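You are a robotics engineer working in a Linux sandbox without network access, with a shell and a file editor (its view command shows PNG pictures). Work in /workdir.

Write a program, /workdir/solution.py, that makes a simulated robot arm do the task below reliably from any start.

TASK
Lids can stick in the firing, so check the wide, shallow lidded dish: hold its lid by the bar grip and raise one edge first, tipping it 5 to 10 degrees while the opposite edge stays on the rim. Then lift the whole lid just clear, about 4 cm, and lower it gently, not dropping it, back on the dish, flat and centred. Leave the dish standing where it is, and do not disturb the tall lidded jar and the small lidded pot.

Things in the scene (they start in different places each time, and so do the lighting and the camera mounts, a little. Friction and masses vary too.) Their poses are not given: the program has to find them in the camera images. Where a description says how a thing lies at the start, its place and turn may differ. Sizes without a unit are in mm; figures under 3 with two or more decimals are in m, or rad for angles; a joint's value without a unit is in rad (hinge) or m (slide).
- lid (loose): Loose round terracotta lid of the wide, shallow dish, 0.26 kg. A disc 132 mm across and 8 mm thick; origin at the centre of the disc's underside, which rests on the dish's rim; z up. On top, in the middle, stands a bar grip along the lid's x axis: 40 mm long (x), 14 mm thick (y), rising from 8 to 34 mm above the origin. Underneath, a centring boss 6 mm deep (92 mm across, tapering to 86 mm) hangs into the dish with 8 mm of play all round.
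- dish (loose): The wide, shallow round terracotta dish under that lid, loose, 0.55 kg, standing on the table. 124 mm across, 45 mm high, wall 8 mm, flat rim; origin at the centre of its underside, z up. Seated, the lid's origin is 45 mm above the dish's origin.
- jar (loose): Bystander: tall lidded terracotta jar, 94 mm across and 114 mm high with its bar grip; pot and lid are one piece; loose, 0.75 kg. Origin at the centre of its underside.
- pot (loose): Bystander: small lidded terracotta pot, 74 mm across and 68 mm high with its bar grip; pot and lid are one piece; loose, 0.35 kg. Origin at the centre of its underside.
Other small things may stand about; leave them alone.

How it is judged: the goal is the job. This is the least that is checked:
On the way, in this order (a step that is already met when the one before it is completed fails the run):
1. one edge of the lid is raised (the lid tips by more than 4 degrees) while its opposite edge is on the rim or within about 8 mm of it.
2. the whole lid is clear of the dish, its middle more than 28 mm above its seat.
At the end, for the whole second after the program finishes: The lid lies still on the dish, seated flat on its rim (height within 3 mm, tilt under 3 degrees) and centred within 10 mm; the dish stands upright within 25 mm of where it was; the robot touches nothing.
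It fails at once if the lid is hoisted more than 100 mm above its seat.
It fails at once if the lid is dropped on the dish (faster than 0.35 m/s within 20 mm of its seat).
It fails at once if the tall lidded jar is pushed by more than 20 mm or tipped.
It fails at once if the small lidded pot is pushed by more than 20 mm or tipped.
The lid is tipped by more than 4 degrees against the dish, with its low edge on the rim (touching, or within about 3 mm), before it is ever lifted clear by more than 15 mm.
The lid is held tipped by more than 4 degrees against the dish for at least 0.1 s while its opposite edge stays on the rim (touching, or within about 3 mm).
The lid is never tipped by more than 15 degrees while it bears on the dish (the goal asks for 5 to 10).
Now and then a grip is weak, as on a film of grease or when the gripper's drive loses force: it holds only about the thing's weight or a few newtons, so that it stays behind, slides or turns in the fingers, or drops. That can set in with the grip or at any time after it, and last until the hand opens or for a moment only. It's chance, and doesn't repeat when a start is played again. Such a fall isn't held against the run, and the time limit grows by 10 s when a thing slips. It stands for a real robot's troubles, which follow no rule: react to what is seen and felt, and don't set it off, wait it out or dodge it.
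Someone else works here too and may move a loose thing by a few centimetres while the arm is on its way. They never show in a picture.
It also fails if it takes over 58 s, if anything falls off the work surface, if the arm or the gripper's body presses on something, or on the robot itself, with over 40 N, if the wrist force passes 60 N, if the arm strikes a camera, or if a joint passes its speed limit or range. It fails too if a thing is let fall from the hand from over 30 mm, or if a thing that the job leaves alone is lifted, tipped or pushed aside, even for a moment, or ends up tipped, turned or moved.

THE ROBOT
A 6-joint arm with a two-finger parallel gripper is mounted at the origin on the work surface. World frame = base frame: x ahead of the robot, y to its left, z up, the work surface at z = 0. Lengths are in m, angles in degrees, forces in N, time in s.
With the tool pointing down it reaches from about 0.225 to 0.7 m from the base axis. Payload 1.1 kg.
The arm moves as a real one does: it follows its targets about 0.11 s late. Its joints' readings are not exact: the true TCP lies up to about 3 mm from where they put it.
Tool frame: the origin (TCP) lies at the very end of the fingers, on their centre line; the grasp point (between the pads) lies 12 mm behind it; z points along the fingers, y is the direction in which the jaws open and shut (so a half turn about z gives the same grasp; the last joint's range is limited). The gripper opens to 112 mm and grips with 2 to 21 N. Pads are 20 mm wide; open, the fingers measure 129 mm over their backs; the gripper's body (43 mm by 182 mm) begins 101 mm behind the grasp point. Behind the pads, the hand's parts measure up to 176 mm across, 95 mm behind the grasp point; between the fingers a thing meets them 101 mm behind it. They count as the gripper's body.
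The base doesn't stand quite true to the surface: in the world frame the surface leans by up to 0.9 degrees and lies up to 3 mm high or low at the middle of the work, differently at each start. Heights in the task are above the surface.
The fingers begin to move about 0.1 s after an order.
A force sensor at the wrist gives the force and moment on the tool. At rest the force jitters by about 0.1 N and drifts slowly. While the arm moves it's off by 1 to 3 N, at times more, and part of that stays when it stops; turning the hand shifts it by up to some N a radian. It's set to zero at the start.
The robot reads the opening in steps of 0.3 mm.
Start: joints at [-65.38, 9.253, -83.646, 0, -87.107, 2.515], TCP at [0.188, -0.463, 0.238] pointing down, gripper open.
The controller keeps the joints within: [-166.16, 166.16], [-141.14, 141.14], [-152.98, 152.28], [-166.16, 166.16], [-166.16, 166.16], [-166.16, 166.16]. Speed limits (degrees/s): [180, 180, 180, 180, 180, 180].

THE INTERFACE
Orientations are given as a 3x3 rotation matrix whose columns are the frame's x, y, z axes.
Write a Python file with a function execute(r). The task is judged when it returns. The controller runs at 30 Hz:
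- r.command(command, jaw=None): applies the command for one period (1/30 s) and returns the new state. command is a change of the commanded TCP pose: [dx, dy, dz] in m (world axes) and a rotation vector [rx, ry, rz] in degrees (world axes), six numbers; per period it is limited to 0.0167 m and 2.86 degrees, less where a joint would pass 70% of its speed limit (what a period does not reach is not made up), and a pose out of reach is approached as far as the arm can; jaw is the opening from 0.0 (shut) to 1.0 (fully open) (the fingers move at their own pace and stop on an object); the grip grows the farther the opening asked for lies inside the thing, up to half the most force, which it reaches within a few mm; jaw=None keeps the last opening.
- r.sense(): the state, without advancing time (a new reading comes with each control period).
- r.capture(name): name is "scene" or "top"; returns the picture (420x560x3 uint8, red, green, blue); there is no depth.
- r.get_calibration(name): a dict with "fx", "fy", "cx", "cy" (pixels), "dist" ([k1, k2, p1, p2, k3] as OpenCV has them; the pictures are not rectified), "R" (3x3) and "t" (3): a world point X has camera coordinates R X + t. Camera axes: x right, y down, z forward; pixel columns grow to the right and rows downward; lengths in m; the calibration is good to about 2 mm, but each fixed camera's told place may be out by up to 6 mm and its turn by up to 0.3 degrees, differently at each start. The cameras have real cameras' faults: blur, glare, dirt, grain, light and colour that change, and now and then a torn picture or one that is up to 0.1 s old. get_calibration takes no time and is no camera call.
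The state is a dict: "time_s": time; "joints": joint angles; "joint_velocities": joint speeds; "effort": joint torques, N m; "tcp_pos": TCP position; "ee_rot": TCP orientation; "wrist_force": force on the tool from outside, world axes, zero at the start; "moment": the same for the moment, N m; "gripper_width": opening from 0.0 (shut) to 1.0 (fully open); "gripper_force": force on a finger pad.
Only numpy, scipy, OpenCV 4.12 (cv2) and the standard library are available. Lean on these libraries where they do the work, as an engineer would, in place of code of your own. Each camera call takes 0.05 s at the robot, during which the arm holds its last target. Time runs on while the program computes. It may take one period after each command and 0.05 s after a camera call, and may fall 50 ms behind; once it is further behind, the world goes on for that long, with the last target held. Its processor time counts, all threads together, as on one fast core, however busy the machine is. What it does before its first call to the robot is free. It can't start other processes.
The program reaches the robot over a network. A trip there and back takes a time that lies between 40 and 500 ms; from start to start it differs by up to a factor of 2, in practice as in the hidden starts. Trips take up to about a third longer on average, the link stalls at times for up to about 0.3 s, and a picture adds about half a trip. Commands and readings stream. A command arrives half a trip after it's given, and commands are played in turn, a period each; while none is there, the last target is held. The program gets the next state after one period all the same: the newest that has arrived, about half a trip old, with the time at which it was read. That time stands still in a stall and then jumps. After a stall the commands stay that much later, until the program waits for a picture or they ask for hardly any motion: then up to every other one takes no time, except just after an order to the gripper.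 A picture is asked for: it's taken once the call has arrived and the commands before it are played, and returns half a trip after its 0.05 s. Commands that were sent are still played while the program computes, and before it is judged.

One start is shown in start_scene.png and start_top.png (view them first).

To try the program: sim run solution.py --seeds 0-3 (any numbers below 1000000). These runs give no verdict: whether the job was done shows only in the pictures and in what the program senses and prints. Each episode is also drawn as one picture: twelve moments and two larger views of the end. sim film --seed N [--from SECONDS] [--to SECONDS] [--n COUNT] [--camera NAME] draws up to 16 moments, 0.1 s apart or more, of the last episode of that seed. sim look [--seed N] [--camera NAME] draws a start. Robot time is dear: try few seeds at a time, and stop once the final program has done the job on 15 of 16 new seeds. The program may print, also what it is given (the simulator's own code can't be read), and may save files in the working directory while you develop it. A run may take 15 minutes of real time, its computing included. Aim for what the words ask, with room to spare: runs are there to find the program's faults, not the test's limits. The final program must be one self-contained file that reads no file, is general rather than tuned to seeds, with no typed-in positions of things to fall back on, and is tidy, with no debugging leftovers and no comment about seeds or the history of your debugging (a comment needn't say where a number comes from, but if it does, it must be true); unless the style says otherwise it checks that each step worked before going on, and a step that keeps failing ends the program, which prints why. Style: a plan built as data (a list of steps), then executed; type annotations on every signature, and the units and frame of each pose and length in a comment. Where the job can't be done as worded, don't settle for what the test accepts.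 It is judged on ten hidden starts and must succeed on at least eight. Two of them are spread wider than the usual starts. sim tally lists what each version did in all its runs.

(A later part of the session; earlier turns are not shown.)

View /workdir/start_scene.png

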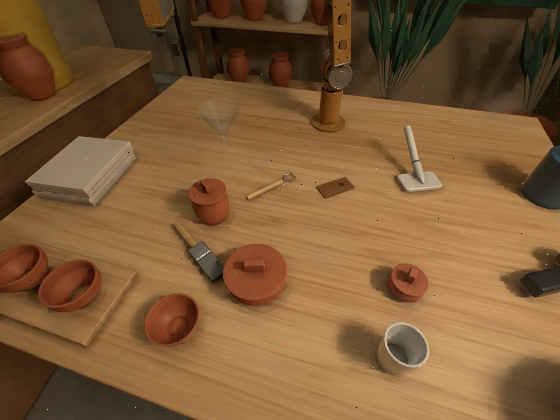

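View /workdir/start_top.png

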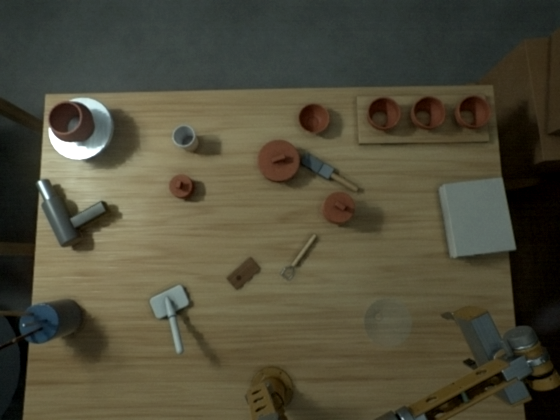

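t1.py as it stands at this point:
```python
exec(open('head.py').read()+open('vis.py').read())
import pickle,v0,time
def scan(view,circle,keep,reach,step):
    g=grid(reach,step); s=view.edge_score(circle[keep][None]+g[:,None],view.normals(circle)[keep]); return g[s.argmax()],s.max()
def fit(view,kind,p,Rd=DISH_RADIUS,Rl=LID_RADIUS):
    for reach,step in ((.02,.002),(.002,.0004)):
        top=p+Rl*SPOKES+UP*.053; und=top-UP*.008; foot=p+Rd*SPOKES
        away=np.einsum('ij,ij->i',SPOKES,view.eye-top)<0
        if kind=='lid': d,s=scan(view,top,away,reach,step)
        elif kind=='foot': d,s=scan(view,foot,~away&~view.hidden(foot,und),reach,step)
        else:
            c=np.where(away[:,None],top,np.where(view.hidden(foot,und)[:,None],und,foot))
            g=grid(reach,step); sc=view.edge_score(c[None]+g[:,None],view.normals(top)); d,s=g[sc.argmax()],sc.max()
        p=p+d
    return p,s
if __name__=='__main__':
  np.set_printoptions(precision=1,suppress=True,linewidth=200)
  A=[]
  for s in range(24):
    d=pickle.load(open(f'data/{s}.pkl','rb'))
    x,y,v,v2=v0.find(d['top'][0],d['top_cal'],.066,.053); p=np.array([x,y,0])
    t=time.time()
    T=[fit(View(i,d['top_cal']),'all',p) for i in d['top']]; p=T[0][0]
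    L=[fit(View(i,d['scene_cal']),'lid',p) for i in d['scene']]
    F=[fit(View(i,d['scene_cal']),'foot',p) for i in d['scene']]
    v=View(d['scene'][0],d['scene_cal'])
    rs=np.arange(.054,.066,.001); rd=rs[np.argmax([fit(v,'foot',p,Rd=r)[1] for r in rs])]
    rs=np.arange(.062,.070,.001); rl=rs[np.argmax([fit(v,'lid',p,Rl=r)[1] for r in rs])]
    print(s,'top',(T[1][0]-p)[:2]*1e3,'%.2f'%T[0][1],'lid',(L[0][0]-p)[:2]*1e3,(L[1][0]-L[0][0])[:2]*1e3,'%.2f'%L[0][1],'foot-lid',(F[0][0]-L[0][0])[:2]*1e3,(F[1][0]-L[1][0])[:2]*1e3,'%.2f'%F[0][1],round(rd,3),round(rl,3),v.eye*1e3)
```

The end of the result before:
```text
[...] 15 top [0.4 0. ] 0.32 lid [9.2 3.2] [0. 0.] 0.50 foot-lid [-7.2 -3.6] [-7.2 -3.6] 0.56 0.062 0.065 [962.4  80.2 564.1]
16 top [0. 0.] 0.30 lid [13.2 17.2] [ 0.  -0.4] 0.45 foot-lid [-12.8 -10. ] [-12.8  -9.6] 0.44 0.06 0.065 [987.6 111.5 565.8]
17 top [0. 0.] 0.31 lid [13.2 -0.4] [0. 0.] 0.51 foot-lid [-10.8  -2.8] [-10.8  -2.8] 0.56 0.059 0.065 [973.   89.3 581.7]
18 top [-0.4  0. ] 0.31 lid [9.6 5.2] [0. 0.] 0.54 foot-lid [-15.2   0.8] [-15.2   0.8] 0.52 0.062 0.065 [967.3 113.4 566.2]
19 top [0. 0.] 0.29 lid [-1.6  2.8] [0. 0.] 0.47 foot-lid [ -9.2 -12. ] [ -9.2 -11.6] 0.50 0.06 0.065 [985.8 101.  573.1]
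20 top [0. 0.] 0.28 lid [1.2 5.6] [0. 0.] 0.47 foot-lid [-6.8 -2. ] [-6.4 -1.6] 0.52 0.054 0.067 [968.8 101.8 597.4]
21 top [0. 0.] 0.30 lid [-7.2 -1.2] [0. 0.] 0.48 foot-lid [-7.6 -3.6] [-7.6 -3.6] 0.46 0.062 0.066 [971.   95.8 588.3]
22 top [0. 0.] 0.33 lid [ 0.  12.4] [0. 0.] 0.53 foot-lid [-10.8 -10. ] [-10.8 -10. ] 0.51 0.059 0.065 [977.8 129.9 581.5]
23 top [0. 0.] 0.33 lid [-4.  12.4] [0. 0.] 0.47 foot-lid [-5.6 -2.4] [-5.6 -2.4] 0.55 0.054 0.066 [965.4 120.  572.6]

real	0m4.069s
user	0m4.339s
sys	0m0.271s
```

```bash
cd /workdir; cat > t2.py <<'E'
exec(open('t1.py').read().split("if __name__")[0])
T=[]
for s in (1,3,4,5,10,14,18,19,23):
    d=pickle.load(open(f'data/{s}.pkl','rb'))
    x,y,v,v2=v0.find(d['top'][0],d['top_cal'],.066,.053); p=np.array([x,y,0])
    im=np.mean(d['scene'],0).astype(np.uint8); v=View(im,d['scene_cal']); p,_=fit(v,'lid',p)
    u=v.project(p+UP*.035).astype(int); c=im[u[1]-40:u[1]+40,u[0]-40:u[0]+40].astype(float); c=np.clip(c/np.percentile(c,99)*250,0,255).astype(np.uint8)
    c=cv2.resize(c[...,::-1],None,fx=7,fy=7,interpolation=cv2.INTER_CUBIC)
    for R,z,col in ((.066,.053,(255,0,0)),(.062,0,(0,255,0)),(.052,0,(255,255,255))):
        for q in (v.project(p+R*SPOKES+UP*z)-u+40.5)*7: cv2.circle(c,tuple(int(k) for k in q),1,col,-1)
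    T.append(c)
cv2.imwrite('m.png',np.vstack([np.hstack(T[i*3:i*3+3]) for i in range(3)]))
E
python3 t2.py
```

View /workdir/m.png

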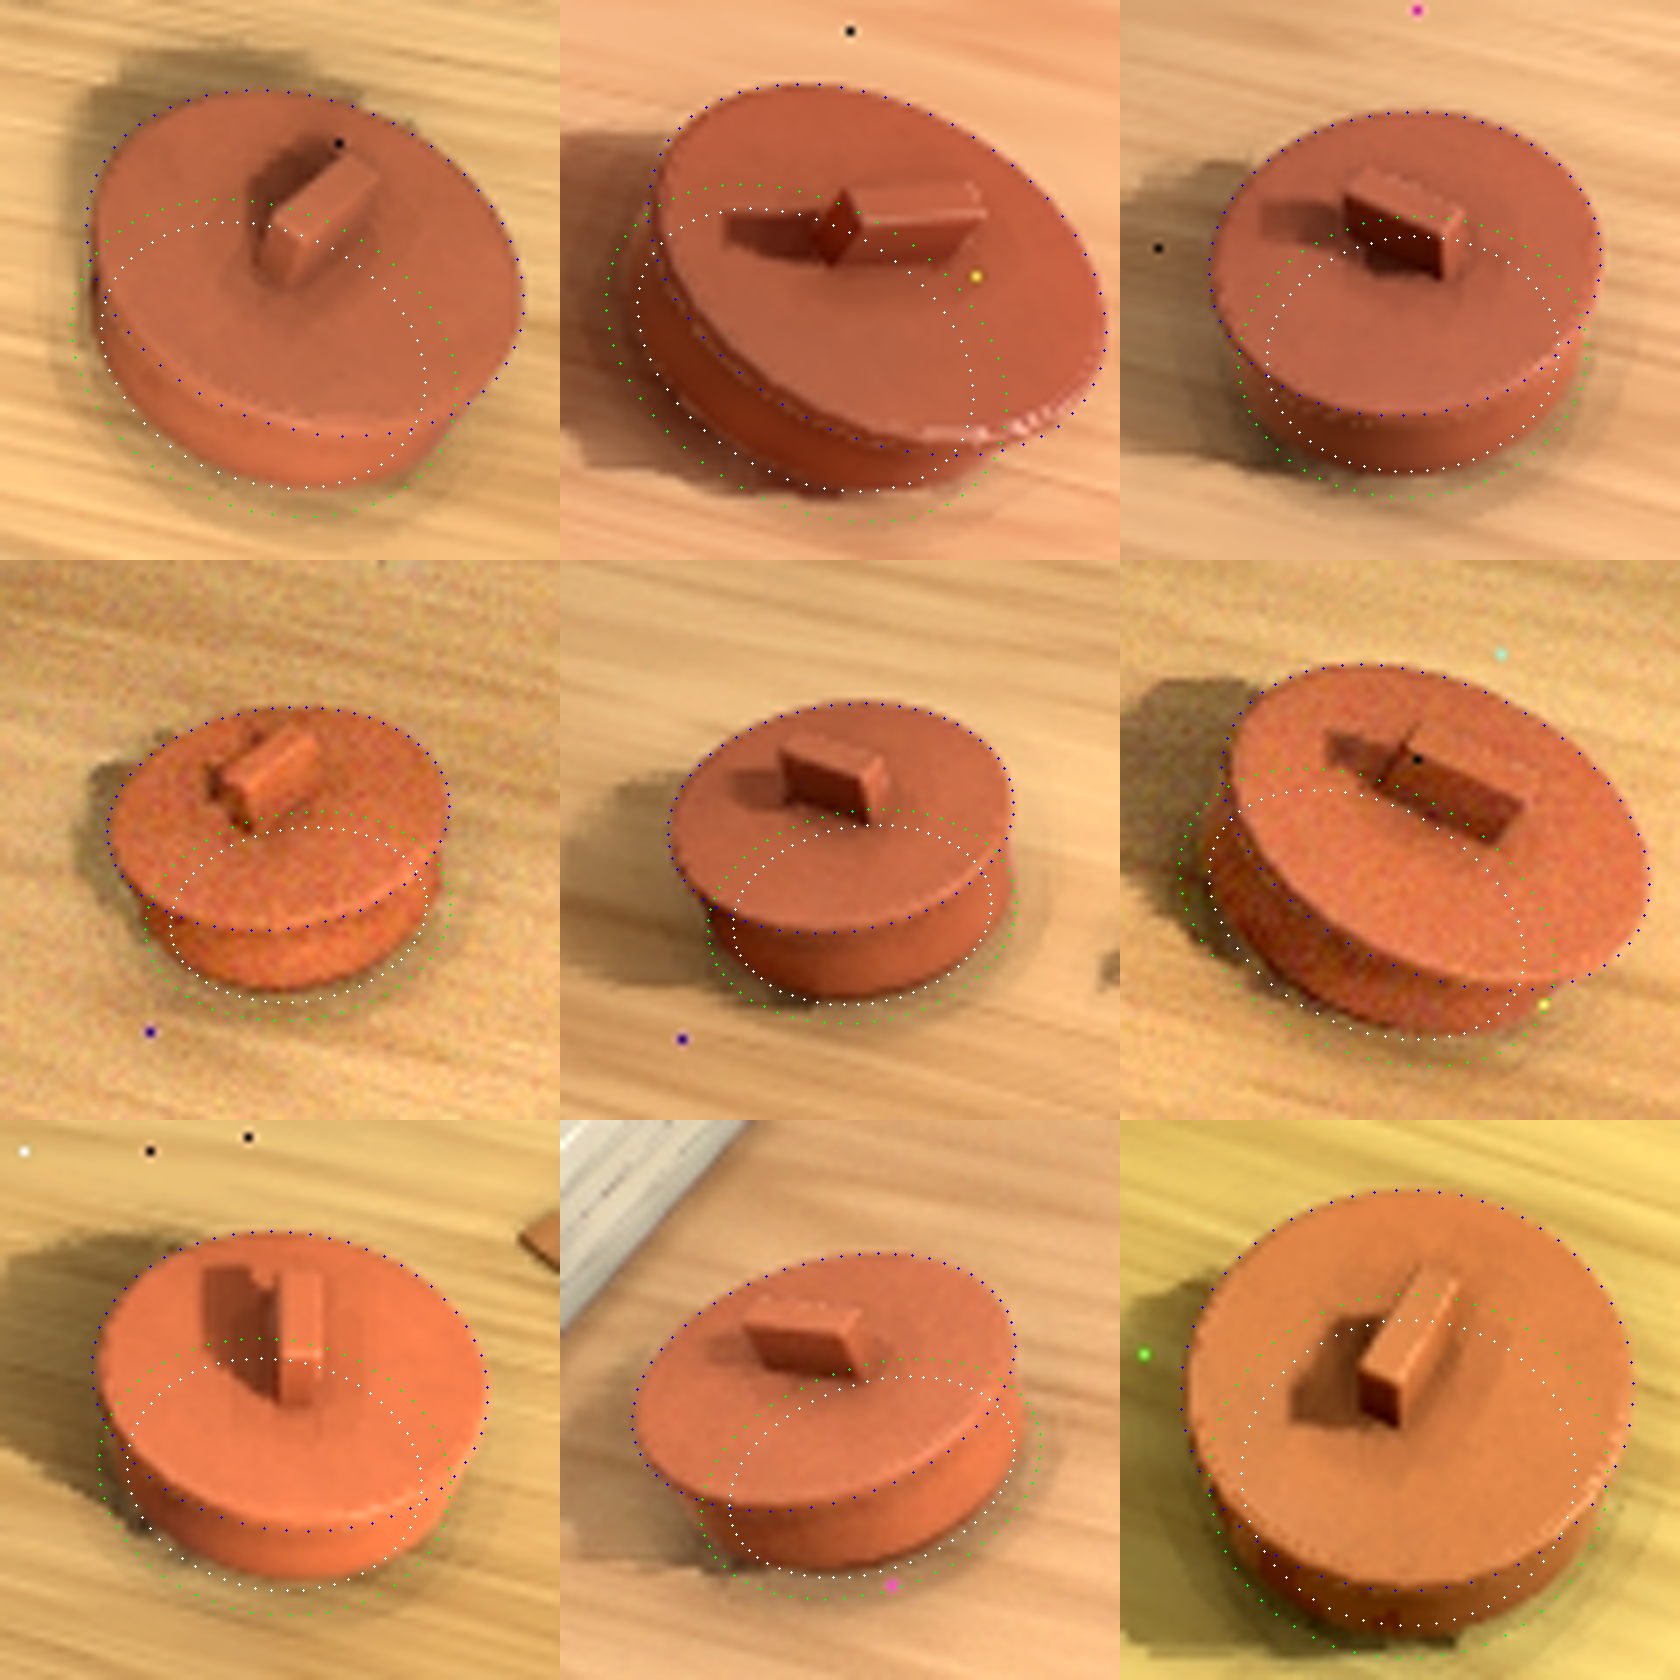

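```bash
cd /workdir; cat > t3.py <<'E'
exec(open('t1.py').read().split("if __name__")[0])
np.set_printoptions(precision=1,suppress=True,linewidth=200)
D=[]
for s in range(24):
    d=pickle.load(open(f'data/{s}.pkl','rb'))
    x,y,v,v2=v0.find(d['top'][0],d['top_cal'],.066,.053); p=np.array([x,y,0])
    v=View(np.mean(d['scene'],0),d['scene_cal']); T=View(np.mean(d['top'],0),d['top_cal'])
    D.append((v,fit(v,'lid',p,Rl=.065)[0],T,fit(T,'all',p,Rd=.05,Rl=.065)[0]))
for R in (.056,.058,.060,.062):
  for z in (.004,.008,.012,.016):
    O=[];S=[]
    for v,p,_,_ in D:
        foot=p+R*SPOKES+UP*z; und=p+.066*SPOKES+UP*.045
        keep=(np.einsum('ij,ij->i',SPOKES,v.eye-foot)>0)&~v.hidden(foot,und)
        o,s=scan(v,foot,keep,.01,.0005); O.append(o[:2]*1e3);S.append(s)
    print(R,z,np.mean(O,0),np.std(O,0),'%.3f'%np.mean(S))
# yaw
def bar_scores(v,p):
    yaws=np.arange(0,180,3.); ex=heading(yaws); ey=heading(yaws+90)
    def samp(P): return cv2.remap(v.brightness,v.project(P),None,cv2.INTER_CUBIC)
    a=np.linspace(-.017,.017,9); b=np.array([-.004,0,.004]); best=[]
    for o in grid(.003,.001):
        c=p+o+UP*.079
        def ring(m):
            uv=np.array([(x,s*(.007+m)) for x in a for s in (-1,1)]+[(s*(.02+m),y) for y in b for s in (-1,1)])
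            return c+uv[None,:,:1]*ex[:,None]+uv[None,:,1:]*ey[:,None]
        f=samp(ring(-.003))-samp(ring(.003))
        best.append(np.mean(f/(np.abs(f)+.08),1))
    return yaws,np.max(best,0)
for s,(v,p,T,q) in enumerate(D):
    y,a=bar_scores(T,q); _,b=bar_scores(v,p)
    def rep(a): 
        i=a.argmax(); far=np.abs((y-y[i]+90)%180-90)>25
        return '%4d %.2f %.2f'%(y[i],a[i],a[far].max())
    print(s,rep(a),'|',rep(b),'|',rep(a+b))
E
python3 t3.py
```

```text
0.056 0.004 [-0.3  0.5] [2.2 1.8] 0.493
0.056 0.008 [2.1 1.5] [1.9 1.7] 0.501
0.056 0.012 [4.5 2.5] [1.7 2.2] 0.511
0.056 0.016 [6.9 3.6] [1.6 3. ] 0.518
0.058 0.004 [-2.5 -0.4] [2.3 2.3] 0.501
0.058 0.008 [-0.   0.7] [1.9 1.6] 0.505
0.058 0.012 [2.5 1.7] [1.7 1.7] 0.510
0.058 0.016 [5.  2.7] [1.7 2.3] 0.516
0.06 0.004 [-4.7 -1.4] [2.3 2.9] 0.504
0.06 0.008 [-2.1 -0.3] [2. 2.] 0.505
0.06 0.012 [0.3 0.9] [1.7 1.6] 0.506
0.06 0.016 [2.8 1.9] [1.6 1.8] 0.509
0.062 0.004 [-6.7 -2.4] [2.3 3.6] 0.499
0.062 0.008 [-4.4 -1.3] [2.1 2.6] 0.497
0.062 0.012 [-1.8 -0.2] [1.8 1.9] 0.493
0.062 0.016 [0.6 0.9] [1.8 1.4] 0.491
0   96 0.68 0.26 |   96 0.64 0.34 |   96 1.32 0.56
1  150 0.63 0.35 |  147 0.73 0.40 |  150 1.36 0.76
2   30 0.59 0.36 |   24 0.63 0.35 |   27 1.20 0.72
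3  105 0.34 0.24 |  114 0.68 0.38 |  114 1.01 0.59
4   75 0.64 0.24 |   75 0.68 0.36 |   75 1.32 0.55
5  168 0.72 0.42 |  168 0.64 0.53 |  168 1.36 0.96
6   69 0.61 0.38 |   60 0.69 0.40 |   66 1.28 0.84
7  132 0.64 0.28 |  138 0.65 0.47 |  132 1.28 0.81
8  141 0.60 0.34 |  144 0.64 0.41 |  141 1.24 0.66
9   90 0.67 0.42 |   93 0.55 0.39 |   90 1.22 0.77
10   81 0.63 0.30 |   84 0.64 0.37 |   81 1.26 0.66
11  156 0.59 0.32 |  156 0.72 0.50 |  156 1.31 0.80
12  150 0.53 0.35 |  147 0.71 0.50 |  147 1.23 0.81
13   12 0.67 0.33 |   12 0.64 0.37 |   12 1.31 0.70
14   69 0.56 0.28 |   66 0.54 0.44 |   69 1.10 0.69
15   18 0.61 0.29 |   15 0.76 0.29 |   15 1.37 0.63
16   57 0.58 0.41 |   63 0.63 0.36 |   60 1.20 0.63
17   33 0.62 0.28 |   30 0.65 0.37 |   30 1.26 0.60
18   21 0.60 0.32 |    9 0.68 0.39 |   15 1.26 0.60
19   96 0.65 0.29 |   96 0.62 0.38 |   96 1.26 0.62
20   81 0.43 0.35 |   84 0.66 0.38 |   84 1.09 0.64
21   39 0.43 0.22 |   33 0.58 0.29 |   36 0.99 0.53
22   27 0.64 0.38 |   27 0.63 0.26 |   27 1.27 0.57
23  168 0.44 0.23 |  177 0.76 0.42 |  174 1.19 0.52
```

```bash
cd /workdir; mkdir -p logs; cat > logwrap.py <<'E'

import pickle as _p, time as _t
class _Log:
    def __init__(s,r): s.r=r; s.S=[]; s.P=[]; s.n=0
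    def command(s,c,jaw=None):
        st=s.r.command(c,jaw); s.S.append((list(c),jaw,st)); return st
    def sense(s): return s.r.sense()
    def get_calibration(s,n): return s.r.get_calibration(n)
    def capture(s,n):
        im=s.r.capture(n); s.P.append((n,s.r.sense(),im,len(s.S))); return im
_ex=execute
def execute(r):
    L=_Log(r)
    try: _ex(L)
    finally:
        cal={n:r.get_calibration(n) for n in ('scene','top')}
        key='%05d'%(abs(cal['scene']['t'][0])*1e5)
        print('log',key)
        _p.dump(dict(S=L.S,P=L.P,cal=cal),open(f'/workdir/logs/{key}.pkl','wb'))
E
cat > ex.py <<'E'
def execute(r):
    st=r.sense(); cur=[Pose(st['tcp_pos'],Rotation.from_matrix(st['ee_rot']))]
    def send(p,jaw=None):
        c=cur[0]; cur[0]=p
        return r.command([*(p.pos-c.pos),*(p.rot*c.rot.inv()).as_rotvec(degrees=True)],jaw)
    def hold(n,jaw=None):
        for _ in range(n): s=send(cur[0],jaw)
        return s
    def go(g,T,jaw=None):
        a=cur[0]; rv=(g.rot*a.rot.inv()).as_rotvec(); n=int(T*30)
        for i in range(1,n+1):
            u=i/n; u=u*u*(3-2*u); send(Pose(a.pos+(g.pos-a.pos)*u,Rotation.from_rotvec(rv*u)*a.rot),jaw)
    def rep(t):
        s=hold(14); print(t,round(s['time_s'],2),'err',np.round((s['tcp_pos']-cur[0].pos)*1e3,1),'z',round(s['tcp_pos'][2],4),'F',np.round(s['wrist_force'],2),'M',np.round(s['moment'],3),'w',round(s['gripper_width']*112,1),round(s['gripper_force'],1),np.round(s['joints']))
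    p=np.array([.403,-.155,0]); yaw=90-180
    rot=Rotation.from_euler('ZX',[yaw,180],degrees=True)
    go(Pose(p+UP*.2,rot),2.,.45); rep('above'); r.capture('scene'); r.capture('top')
    go(Pose(p+UP*.105,rot),1.); rep('hover'); r.capture('scene'); r.capture('top')
    go(Pose(p+UP*.066,rot),.8); rep('low'); f0=r.sense()['wrist_force'][2]
    for i in range(90):
        s=send(cur[0].shifted(-UP*.008/30))
        if s['wrist_force'][2]-f0>3: break
    rep('touch'); go(cur[0].shifted(UP*.006),.4); rep('back'); r.capture('scene')
    for j in np.linspace(.45,0,36): hold(1,j)
    rep('grip'); r.capture('scene'); g=cur[0]
    ey=heading(yaw+90); piv=p+UP*.045+ey*.062; ax=np.cross(UP,ey)
    n=30
    for i in range(1,n+1):
        u=i/n; u=u*u*(3-2*u); send(g.turned(ax*7.5*u,piv))
    rep('tip'); r.capture('scene')
    for k in range(3):
        go(cur[0].shifted(-UP*.001),.2); rep('press')
    r.capture('scene')
    go(g.shifted(UP*.04),1.2); rep('lift'); r.capture('scene')
    go(g.shifted(UP*.003),1.2); rep('near')
    for k in range(4):
        go(cur[0].shifted(-UP*.0015),.2); rep('down')
    r.capture('scene'); hold(10,.45); rep('open'); go(g.shifted(UP*.06),.8); rep('up'); r.capture('scene')
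    go(Pose(np.array([.6,-.15,.2]),rot),1.2); rep('a'); go(Pose(np.array([.74,-.15,.2]),rot),1.5); rep('b')
E
cat head.py vis.py ex.py logwrap.py > dev.py; sim run dev.py --seeds 9
```

```text
seed 9: ran (30.02 s)
  peaks (forces smoothed over 0.04 s; joint_speed as a share of its limit): {'wrist_N': 10.49, 'joint_speed': 0.36}
  printed:
    above 2.39 err [ 0.6 -0.5  2.9] z 0.2029 F [-0.49 -0.38 -0.04] M [ 0.011 -0.008  0.002] w 50.4 0.0 [-18.  -0. -98.  -0. -82.  72.]
    hover 4.46 err [ 1.  -1.1  3.2] z 0.1082 F [-0.53 -0.51  0.06] M [ 0.012 -0.016  0.   ] w 50.4 0.0 [ -18.    3. -107.   -0.  -69.   72.]
    low 6.3 err [ 1. -1.  3.] z 0.069 F [-0.3  -0.81 -0.24] M [ 0.01  -0.015 -0.004] w 50.4 0.0 [ -18.    6. -110.   -0.  -64.   72.]
    touch 8.83 err [ 1.  -1.   5.8] z 0.0553 F [-3.94  0.82  9.24] M [ 0.343  1.006 -0.048] w 50.4 4.8 [ -18.    7. -111.   -0.  -62.   72.]
    back 9.7 err [-1.7 -0.4  1. ] z 0.0565 F [-0.41 -0.89 -0.18] M [ 0.013 -0.009  0.   ] w 50.4 0.0 [ -18.    7. -111.   -0.  -62.   72.]
    grip 11.66 err [-0.2 -0.7  3. ] z 0.0584 F [-0.24 -1.03 -0.54] M [0.001 0.016 0.008] w 14.1 10.5 [ -18.    7. -111.   -0.  -62.   72.]
    tip 13.41 err [ 0.9 -1.   3. ] z 0.0664 F [-0.55 -1.12 -2.93] M [ 0.005 -0.138 -0.01 ] w 14.1 10.4 [ -16.   12. -104.   -2.  -71.   74.]
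    press 14.37 err [ 1.3 -1.2  3.4] z 0.0659 F [-0.36 -1.01 -2.86] M [ 0.016 -0.137 -0.012] w 14.1 10.4 [ -16.   12. -104.   -2.  -71.   74.]
    press 15.03 err [ 2.  -1.3  3.9] z 0.0654 F [-0.37 -0.64 -1.07] M [ 0.073 -0.174 -0.   ] w 14.1 10.5 [ -16.   12. -104.   -3.  -71.   74.]
    press 15.69 err [ 1.5 -1.2  3.7] z 0.0642 F [-0.73 -0.68  2.72] M [ 0.075 -0.171  0.005] w 14.1 10.7 [ -16.   12. -105.   -3.  -71.   74.]
    lift 17.66 err [ 0.1 -0.8  2.8] z 0.0983 F [-0.42 -0.92 -2.21] M [ 0.012 -0.023 -0.005] w 14.1 10.5 [ -18.    4. -108.   -0.  -68.   72.]
    near 19.62 err [ 1. -1.  3.] z 0.0615 F [-0.21 -0.93 -2.37] M [ 0.007 -0.006 -0.005] w 14.1 10.5 [ -18.    7. -111.   -0.  -63.   72.]
    down 20.27 err [ 0.9 -1.   2.9] z 0.0599 F [-0.38 -0.7  -2.58] M [ 0.018 -0.011  0.006] w 14.1 10.5 [ -18.    7. -111.   -0.  -62.   72.]
    down 20.95 err [ 1.  -1.1  3.3] z 0.0588 F [-0.41 -0.59 -0.69] M [ 0.065  0.154 -0.022] w 14.1 10.5 [ -18.    7. -111.   -0.  -62.   72.]
    down 21.62 err [ 1.1 -1.2  4.3] z 0.0583 F [-2.49  0.42  5.49] M [ 0.248  0.708 -0.038] w 14.1 10.6 [ -18.    7. -111.   -0.  -62.   72.]
    down 22.28 err [ 1.8 -1.4  5.8] z 0.0583 F [-3.33  0.74  8.52] M [ 0.29   0.86  -0.017] w 14.1 10.6 [ -18.    7. -111.   -0.  -62.   72.]
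    open 23.38 err [1.9 0.4 3. ] z 0.0554 F [ 0.23 -0.74  0.97] M [-0.022 -0.097  0.001] w 50.4 0.8 [ -18.    7. -111.   -0.  -62.   72.]
    up 24.64 err [ 0.2 -1.   2.9] z 0.1183 F [-0.27 -0.94 -0.21] M [ 0.01  -0.006 -0.007] w 50.4 0.0 [ -18.    3. -107.   -0.  -71.   72.]
    a 26.6 err [ 0.7 -0.8  3.4] z 0.2034 F [-0.28 -0.89 -0.63] M [ 0.015 -0.015 -0.002] w 50.4 0.0 [-12.  28. -64.  -0. -88.  78.]
    b 28.56 err [ 0.9 -1.2  2.8] z 0.2028 F [-0.43 -0.78 -0.62] M [ 0.008 -0.008 -0.002] w 50.4 0.0 [ -10.   65.   -3.   -0. -112.   80.]
    log 19048
seed 9 drawn, picture: /workdir/pics/film_27_9.png
1 run
```

View /workdir/pics/film_27_9.png

```bash
cd /workdir; cat > t4.py <<'E'
import pickle,cv2,numpy as np,v0
import matplotlib; matplotlib.use('Agg')
E
cat > t4.py <<'E'
import pickle,cv2,numpy as np,v0
np.set_printoptions(precision=2,suppress=True,linewidth=200)
L=pickle.load(open('logs/19048.pkl','rb')); T=[]
for n,s,im,k in L['P']:
    u=v0.proj(L['cal'][n],[.403,-.155,.08]); h=45 if n=='scene' else 70
    T.append(cv2.resize(cv2.getRectSubPix(im,(2*h,2*h),tuple(u))[...,::-1],(420,420),interpolation=cv2.INTER_CUBIC))
while len(T)%4: T.append(T[0]*0)
cv2.imwrite('m.png',np.vstack([np.hstack(T[i:i+4]) for i in range(0,len(T),4)]))
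for i,(c,j,s) in enumerate(L['S']):
    if i<12 or 225<i<365 and i%2==0: print(i,j and round(j*112,1),round(s['time_s'],2),s['tcp_pos']*1e3,s['wrist_force'],round(s['gripper_width']*112,1),round(s['gripper_force'],1))
# planar kinematics fit
J=np.radians([s['joints'] for c,j,s in L['S']]); P=np.array([s['tcp_pos'] for c,j,s in L['S']]); Z=np.array([s['ee_rot'][:,2] for c,j,s in L['S']])
a=J[:,1]; b=J[:,1]-J[:,2]; er=np.c_[np.cos(J[:,0]),np.sin(J[:,0])]
A=np.c_[np.ones(len(a)),np.sin(a),np.cos(a),np.sin(b),np.cos(b),(Z[:,:2]*er).sum(1)]
x,res,*_=np.linalg.lstsq(A,(P[:,:2]*er).sum(1),rcond=None); print(x*1e3,res)
A[:,-1]=Z[:,2]+1; x,res,*_=np.linalg.lstsq(A,P[:,2],rcond=None); print(x*1e3,res)
E
python3 t4.py
```

View /workdir/m.png

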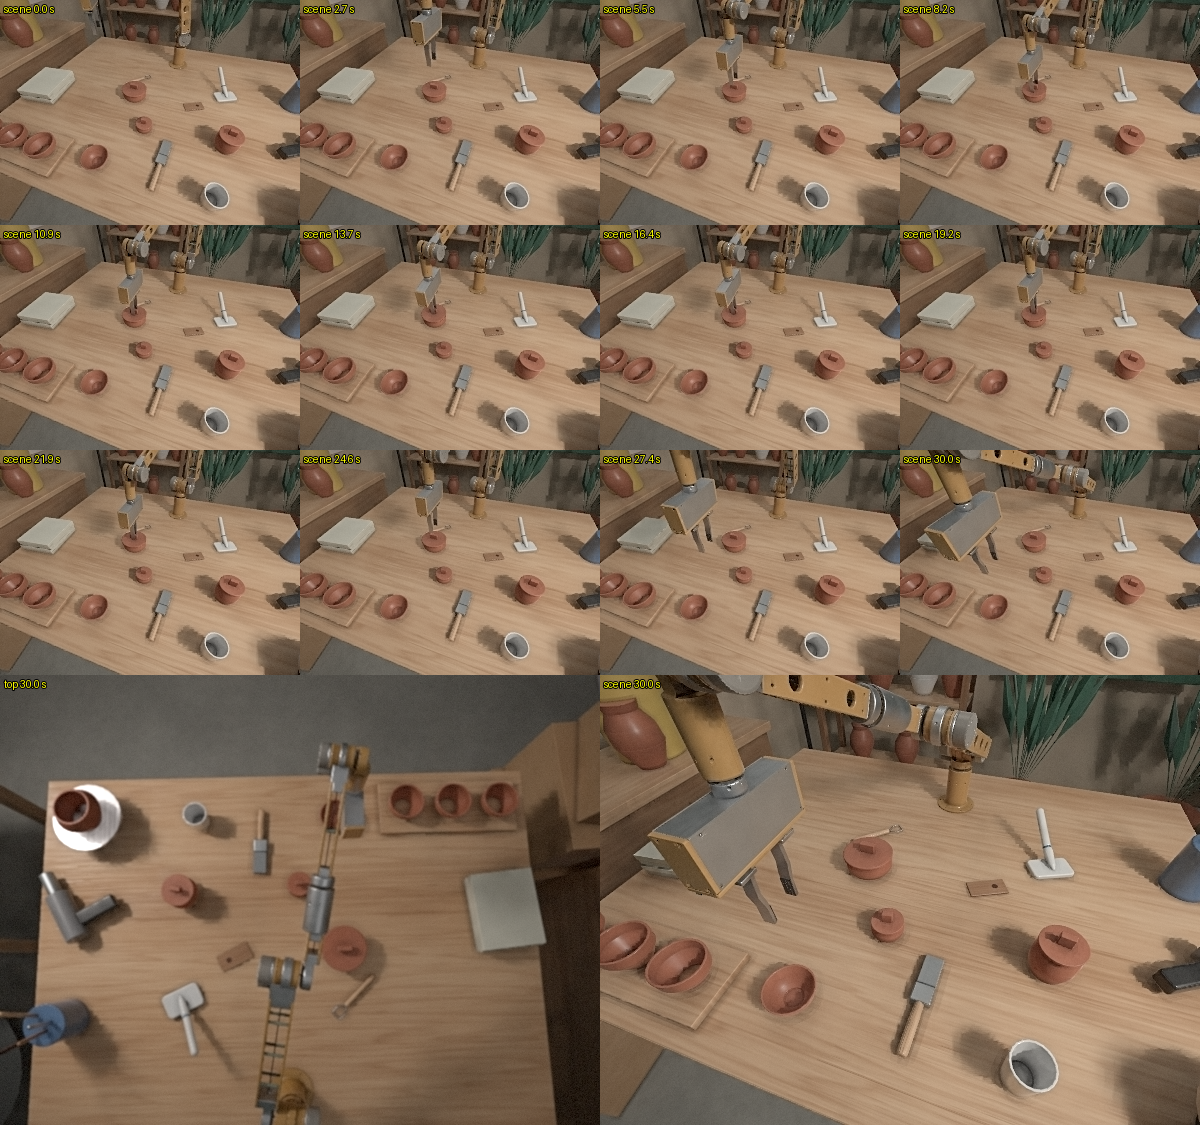

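```text
0 50.4 0.0 [ 187.27 -462.17  235.48] [0. 0. 0.] 112.1 0.0
1 50.4 0.0 [ 187.27 -462.17  235.48] [0. 0. 0.] 112.1 0.0
2 50.4 0.03 [ 187.31 -462.15  235.46] [ 0.21 -0.15 -0.11] 112.1 0.0
3 50.4 0.06 [ 187.28 -462.16  235.46] [ 0.14 -0.18 -0.08] 112.1 0.0
4 50.4 0.09 [ 187.27 -462.17  235.48] [-0.08 -0.16  0.02] 112.1 0.0
5 50.4 0.12 [ 187.31 -462.15  235.45] [ 0.19 -0.07  0.02] 112.1 0.0
6 50.4 0.15 [ 187.29 -462.16  235.49] [-0.   -0.05 -0.19] 112.1 0.0
7 50.4 0.19 [ 187.33 -462.1   235.68] [-0.58 -0.19 -0.14] 111.8 0.0
8 50.4 0.23 [ 187.73 -461.91  236.11] [-0.39 -0.42 -0.29] 109.8 0.0
9 50.4 0.26 [ 188.41 -461.25  236.63] [-0.61 -0.3   0.17] 106.5 0.0
10 50.4 0.29 [ 189.38 -459.98  236.96] [-0.33 -0.51 -0.07] 102.6 0.0
11 50.4 0.33 [ 190.75 -458.29  237.07] [ 0.35 -0.15 -0.37] 98.5 0.0
226 None 8.66 [ 404.   -156.04   55.31] [-3.76  0.86  9.18] 50.4 4.8
228 None 8.72 [ 403.99 -156.05   55.3 ] [-3.89  0.93  9.3 ] 50.4 4.8
230 None 8.8 [ 404.   -156.05   55.31] [-3.95  0.77  9.34] 50.4 4.8
232 None 8.87 [ 404.01 -156.04   55.31] [-3.95  0.85  9.23] 50.4 4.8
234 None 8.93 [ 404.   -156.04   55.3 ] [-3.88  0.86  9.34] 50.4 4.8
236 None 9.0 [ 404.02 -156.04   55.31] [-3.89  0.88  9.4 ] 50.4 4.8
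238 None 9.07 [ 404.   -156.05   55.31] [-3.91  0.83  9.36] 50.4 4.8
240 None 9.13 [ 404.   -156.04   55.3 ] [-3.92  0.79  9.33] 50.4 4.8
242 None 9.2 [ 403.99 -156.03   55.32] [-3.03  0.53  8.45] 50.4 4.4
244 None 9.27 [ 403.96 -156.03   55.34] [-1.56 -0.27  5.81] 50.4 3.1
246 None 9.33 [ 403.94 -156.01   55.38] [-0.34 -0.73  2.92] 50.4 1.7
248 None 9.4 [ 403.93 -156.02   55.41] [-0.32 -0.76  1.23] 50.4 0.8
250 None 9.47 [ 403.71 -155.96   55.44] [-0.08 -1.2  -0.4 ] 50.4 0.0
252 None 9.53 [ 402.84 -155.79   55.47] [-0.35 -1.09 -0.34] 50.4 0.0
254 None 9.6 [ 401.8  -155.55   55.71] [-0.7  -0.75 -0.4 ] 50.4 0.0
256 None 9.67 [ 401.03 -155.35   56.26] [-0.85 -0.84 -0.06] 50.4 0.0
258 50.4 10.03 [ 402.8  -155.8    58.25] [-0.33 -0.71 -0.59] 50.4 0.0
260 47.5 10.09 [ 402.88 -155.82   58.34] [-0.46 -0.84 -0.45] 50.4 0.0
262 44.6 10.16 [ 402.91 -155.82   58.38] [-0.44 -0.76 -0.31] 50.4 0.0
264 41.8 10.22 [ 402.96 -155.84   58.42] [-0.5  -0.65 -0.36] 50.4 0.0
266 38.9 10.29 [ 402.98 -155.85   58.43] [-0.33 -0.76 -0.25] 50.2 0.0
268 36.0 10.36 [ 402.99 -155.84   58.45] [-0.32 -0.77 -0.48] 48.4 0.0
270 33.1 10.43 [ 402.99 -155.85   58.46] [-0.38 -0.78 -0.43] 45.6 0.0
272 30.2 10.49 [ 403.01 -155.84   58.47] [-0.35 -0.73 -0.39] 42.7 0.0
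274 27.4 10.56 [ 403.   -155.83   58.47] [-0.31 -0.71 -0.45] 39.9 0.0
276 24.5 10.62 [ 403.01 -155.85   58.48] [-0.39 -0.82 -0.45] 37.1 0.0
278 21.6 10.69 [ 403.   -155.85   58.46] [-0.49 -0.93 -0.41] 34.3 0.0
280 18.7 10.76 [ 403.   -155.84   58.47] [-0.38 -0.87 -0.28] 31.2 0.0
282 15.8 10.82 [ 402.99 -155.84   58.47] [-0.36 -0.73 -0.35] 28.4 0.0
284 13.0 10.89 [ 402.98 -155.82   58.46] [-0.4  -0.73 -0.3 ] 25.6 0.0
286 10.1 10.96 [ 402.99 -155.83   58.47] [-0.38 -0.75 -0.38] 22.8 0.0
288 7.2 11.03 [ 402.99 -155.83   58.48] [-0.4  -0.73 -0.39] 19.7 0.0
290 4.3 11.09 [ 402.78 -155.82   58.47] [-1.41 -0.51  0.35] 16.9 0.2
292 1.4 11.16 [ 402.61 -155.73   58.44] [-1.12 -0.99 -0.39] 14.1 10.3
294 None 11.22 [ 402.8  -155.76   58.44] [-0.11 -0.91 -0.49] 14.1 10.4
296 None 11.29 [ 402.78 -155.75   58.43] [-0.24 -1.11 -0.45] 14.1 10.5
298 None 11.36 [ 402.79 -155.75   58.42] [-0.3  -1.1  -0.41] 14.1 10.5
300 None 11.42 [ 402.79 -155.75   58.44] [-0.28 -1.07 -0.42] 14.1 10.5
302 None 11.49 [ 402.81 -155.74   58.44] [-0.31 -0.99 -0.39] 14.1 10.5
304 None 11.56 [ 402.8  -155.77   58.44] [-0.15 -0.99 -0.51] 14.1 10.5
306 None 11.62 [ 402.79 -155.76   58.42] [-0.2  -1.06 -0.47] 14.1 10.5
308 None 11.97 [ 402.79 -155.75   58.43] [-0.32 -1.08 -0.45] 14.1 10.5
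310 None 12.04 [ 402.8  -155.75   58.44] [-0.23 -1.15 -0.54] 14.1 10.5
312 None 12.11 [ 402.8  -155.77   58.43] [-0.28 -1.06 -0.47] 14.1 10.5
314 None 12.18 [ 402.79 -155.76   58.44] [-0.16 -1.13 -0.55] 14.1 10.5
316 None 12.23 [ 402.76 -155.77   58.49] [-0.38 -1.38 -1.98] 14.1 10.4
318 None 12.31 [ 402.61 -155.63   58.88] [-0.61 -0.79 -2.32] 14.1 10.4
320 None 12.38 [ 402.85 -155.92   59.44] [-0.43 -0.38 -2.26] 14.1 10.4
322 None 12.44 [ 403.33 -156.13   60.05] [-0.57 -0.85 -2.3 ] 14.1 10.4
324 None 12.51 [ 404.24 -156.34   60.64] [-0.55 -1.04 -2.65] 14.1 10.4
326 None 12.57 [ 405.69 -156.71   61.15] [ 0.49 -1.1  -2.79] 14.1 10.4
328 None 12.64 [ 405.6  -156.53   62.09] [-0.46 -0.64 -2.58] 14.1 10.4
330 None 12.71 [ 405.51 -156.35   62.7 ] [-0.18 -0.86 -2.64] 14.1 10.4
332 None 12.78 [ 405.58 -156.26   63.42] [-0.31 -1.29 -3.03] 14.1 10.4
334 None 12.84 [ 405.7  -156.19   64.14] [-0.29 -1.01 -2.73] 14.1 10.4
336 None 12.91 [ 405.82 -156.14   64.81] [-0.41 -1.07 -2.37] 14.1 10.4
338 None 12.97 [ 405.91 -156.12   65.37] [-0.37 -0.86 -2.48] 14.1 10.4
340 None 13.04 [ 406.   -156.07   65.83] [-0.36 -0.86 -2.77] 14.1 10.4
342 None 13.11 [ 406.06 -156.07   66.18] [-0.27 -0.95 -2.61] 14.1 10.4
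344 None 13.18 [ 406.02 -156.06   66.34] [-0.41 -1.22 -2.76] 14.1 10.4
346 None 13.24 [ 405.93 -156.04   66.41] [-0.47 -1.29 -2.76] 14.1 10.4
348 None 13.3 [ 405.83 -156.04   66.42] [-0.43 -1.2  -2.85] 14.1 10.4
350 None 13.38 [ 405.81 -156.05   66.46] [-0.45 -1.24 -2.94] 14.1 10.4
352 None 13.73 [ 405.75 -156.03   66.44] [-0.42 -1.17 -2.94] 14.1 10.4
354 None 13.8 [ 405.75 -156.02   66.44] [-0.5  -1.11 -2.85] 14.1 10.4
356 None 13.87 [ 405.74 -156.03   66.43] [-0.43 -1.1  -2.96] 14.1 10.4
358 None 13.93 [ 405.76 -156.03   66.46] [-0.46 -1.25 -2.98] 14.1 10.4
360 None 14.0 [ 405.76 -156.03   66.4 ] [-0.48 -1.11 -2.77] 14.1 10.4
362 None 14.07 [ 405.76 -156.02   66.15] [-0.67 -1.09 -2.95] 14.1 10.4
364 None 14.13 [ 406.04 -156.1    65.96] [-0.38 -1.   -2.75] 14.1 10.4
[  0.02 383.55   0.03 438.36  -0.17 310.16] [0.]
[-119.76   -0.14  381.55    3.75  436.93  458.95] [0.]
```

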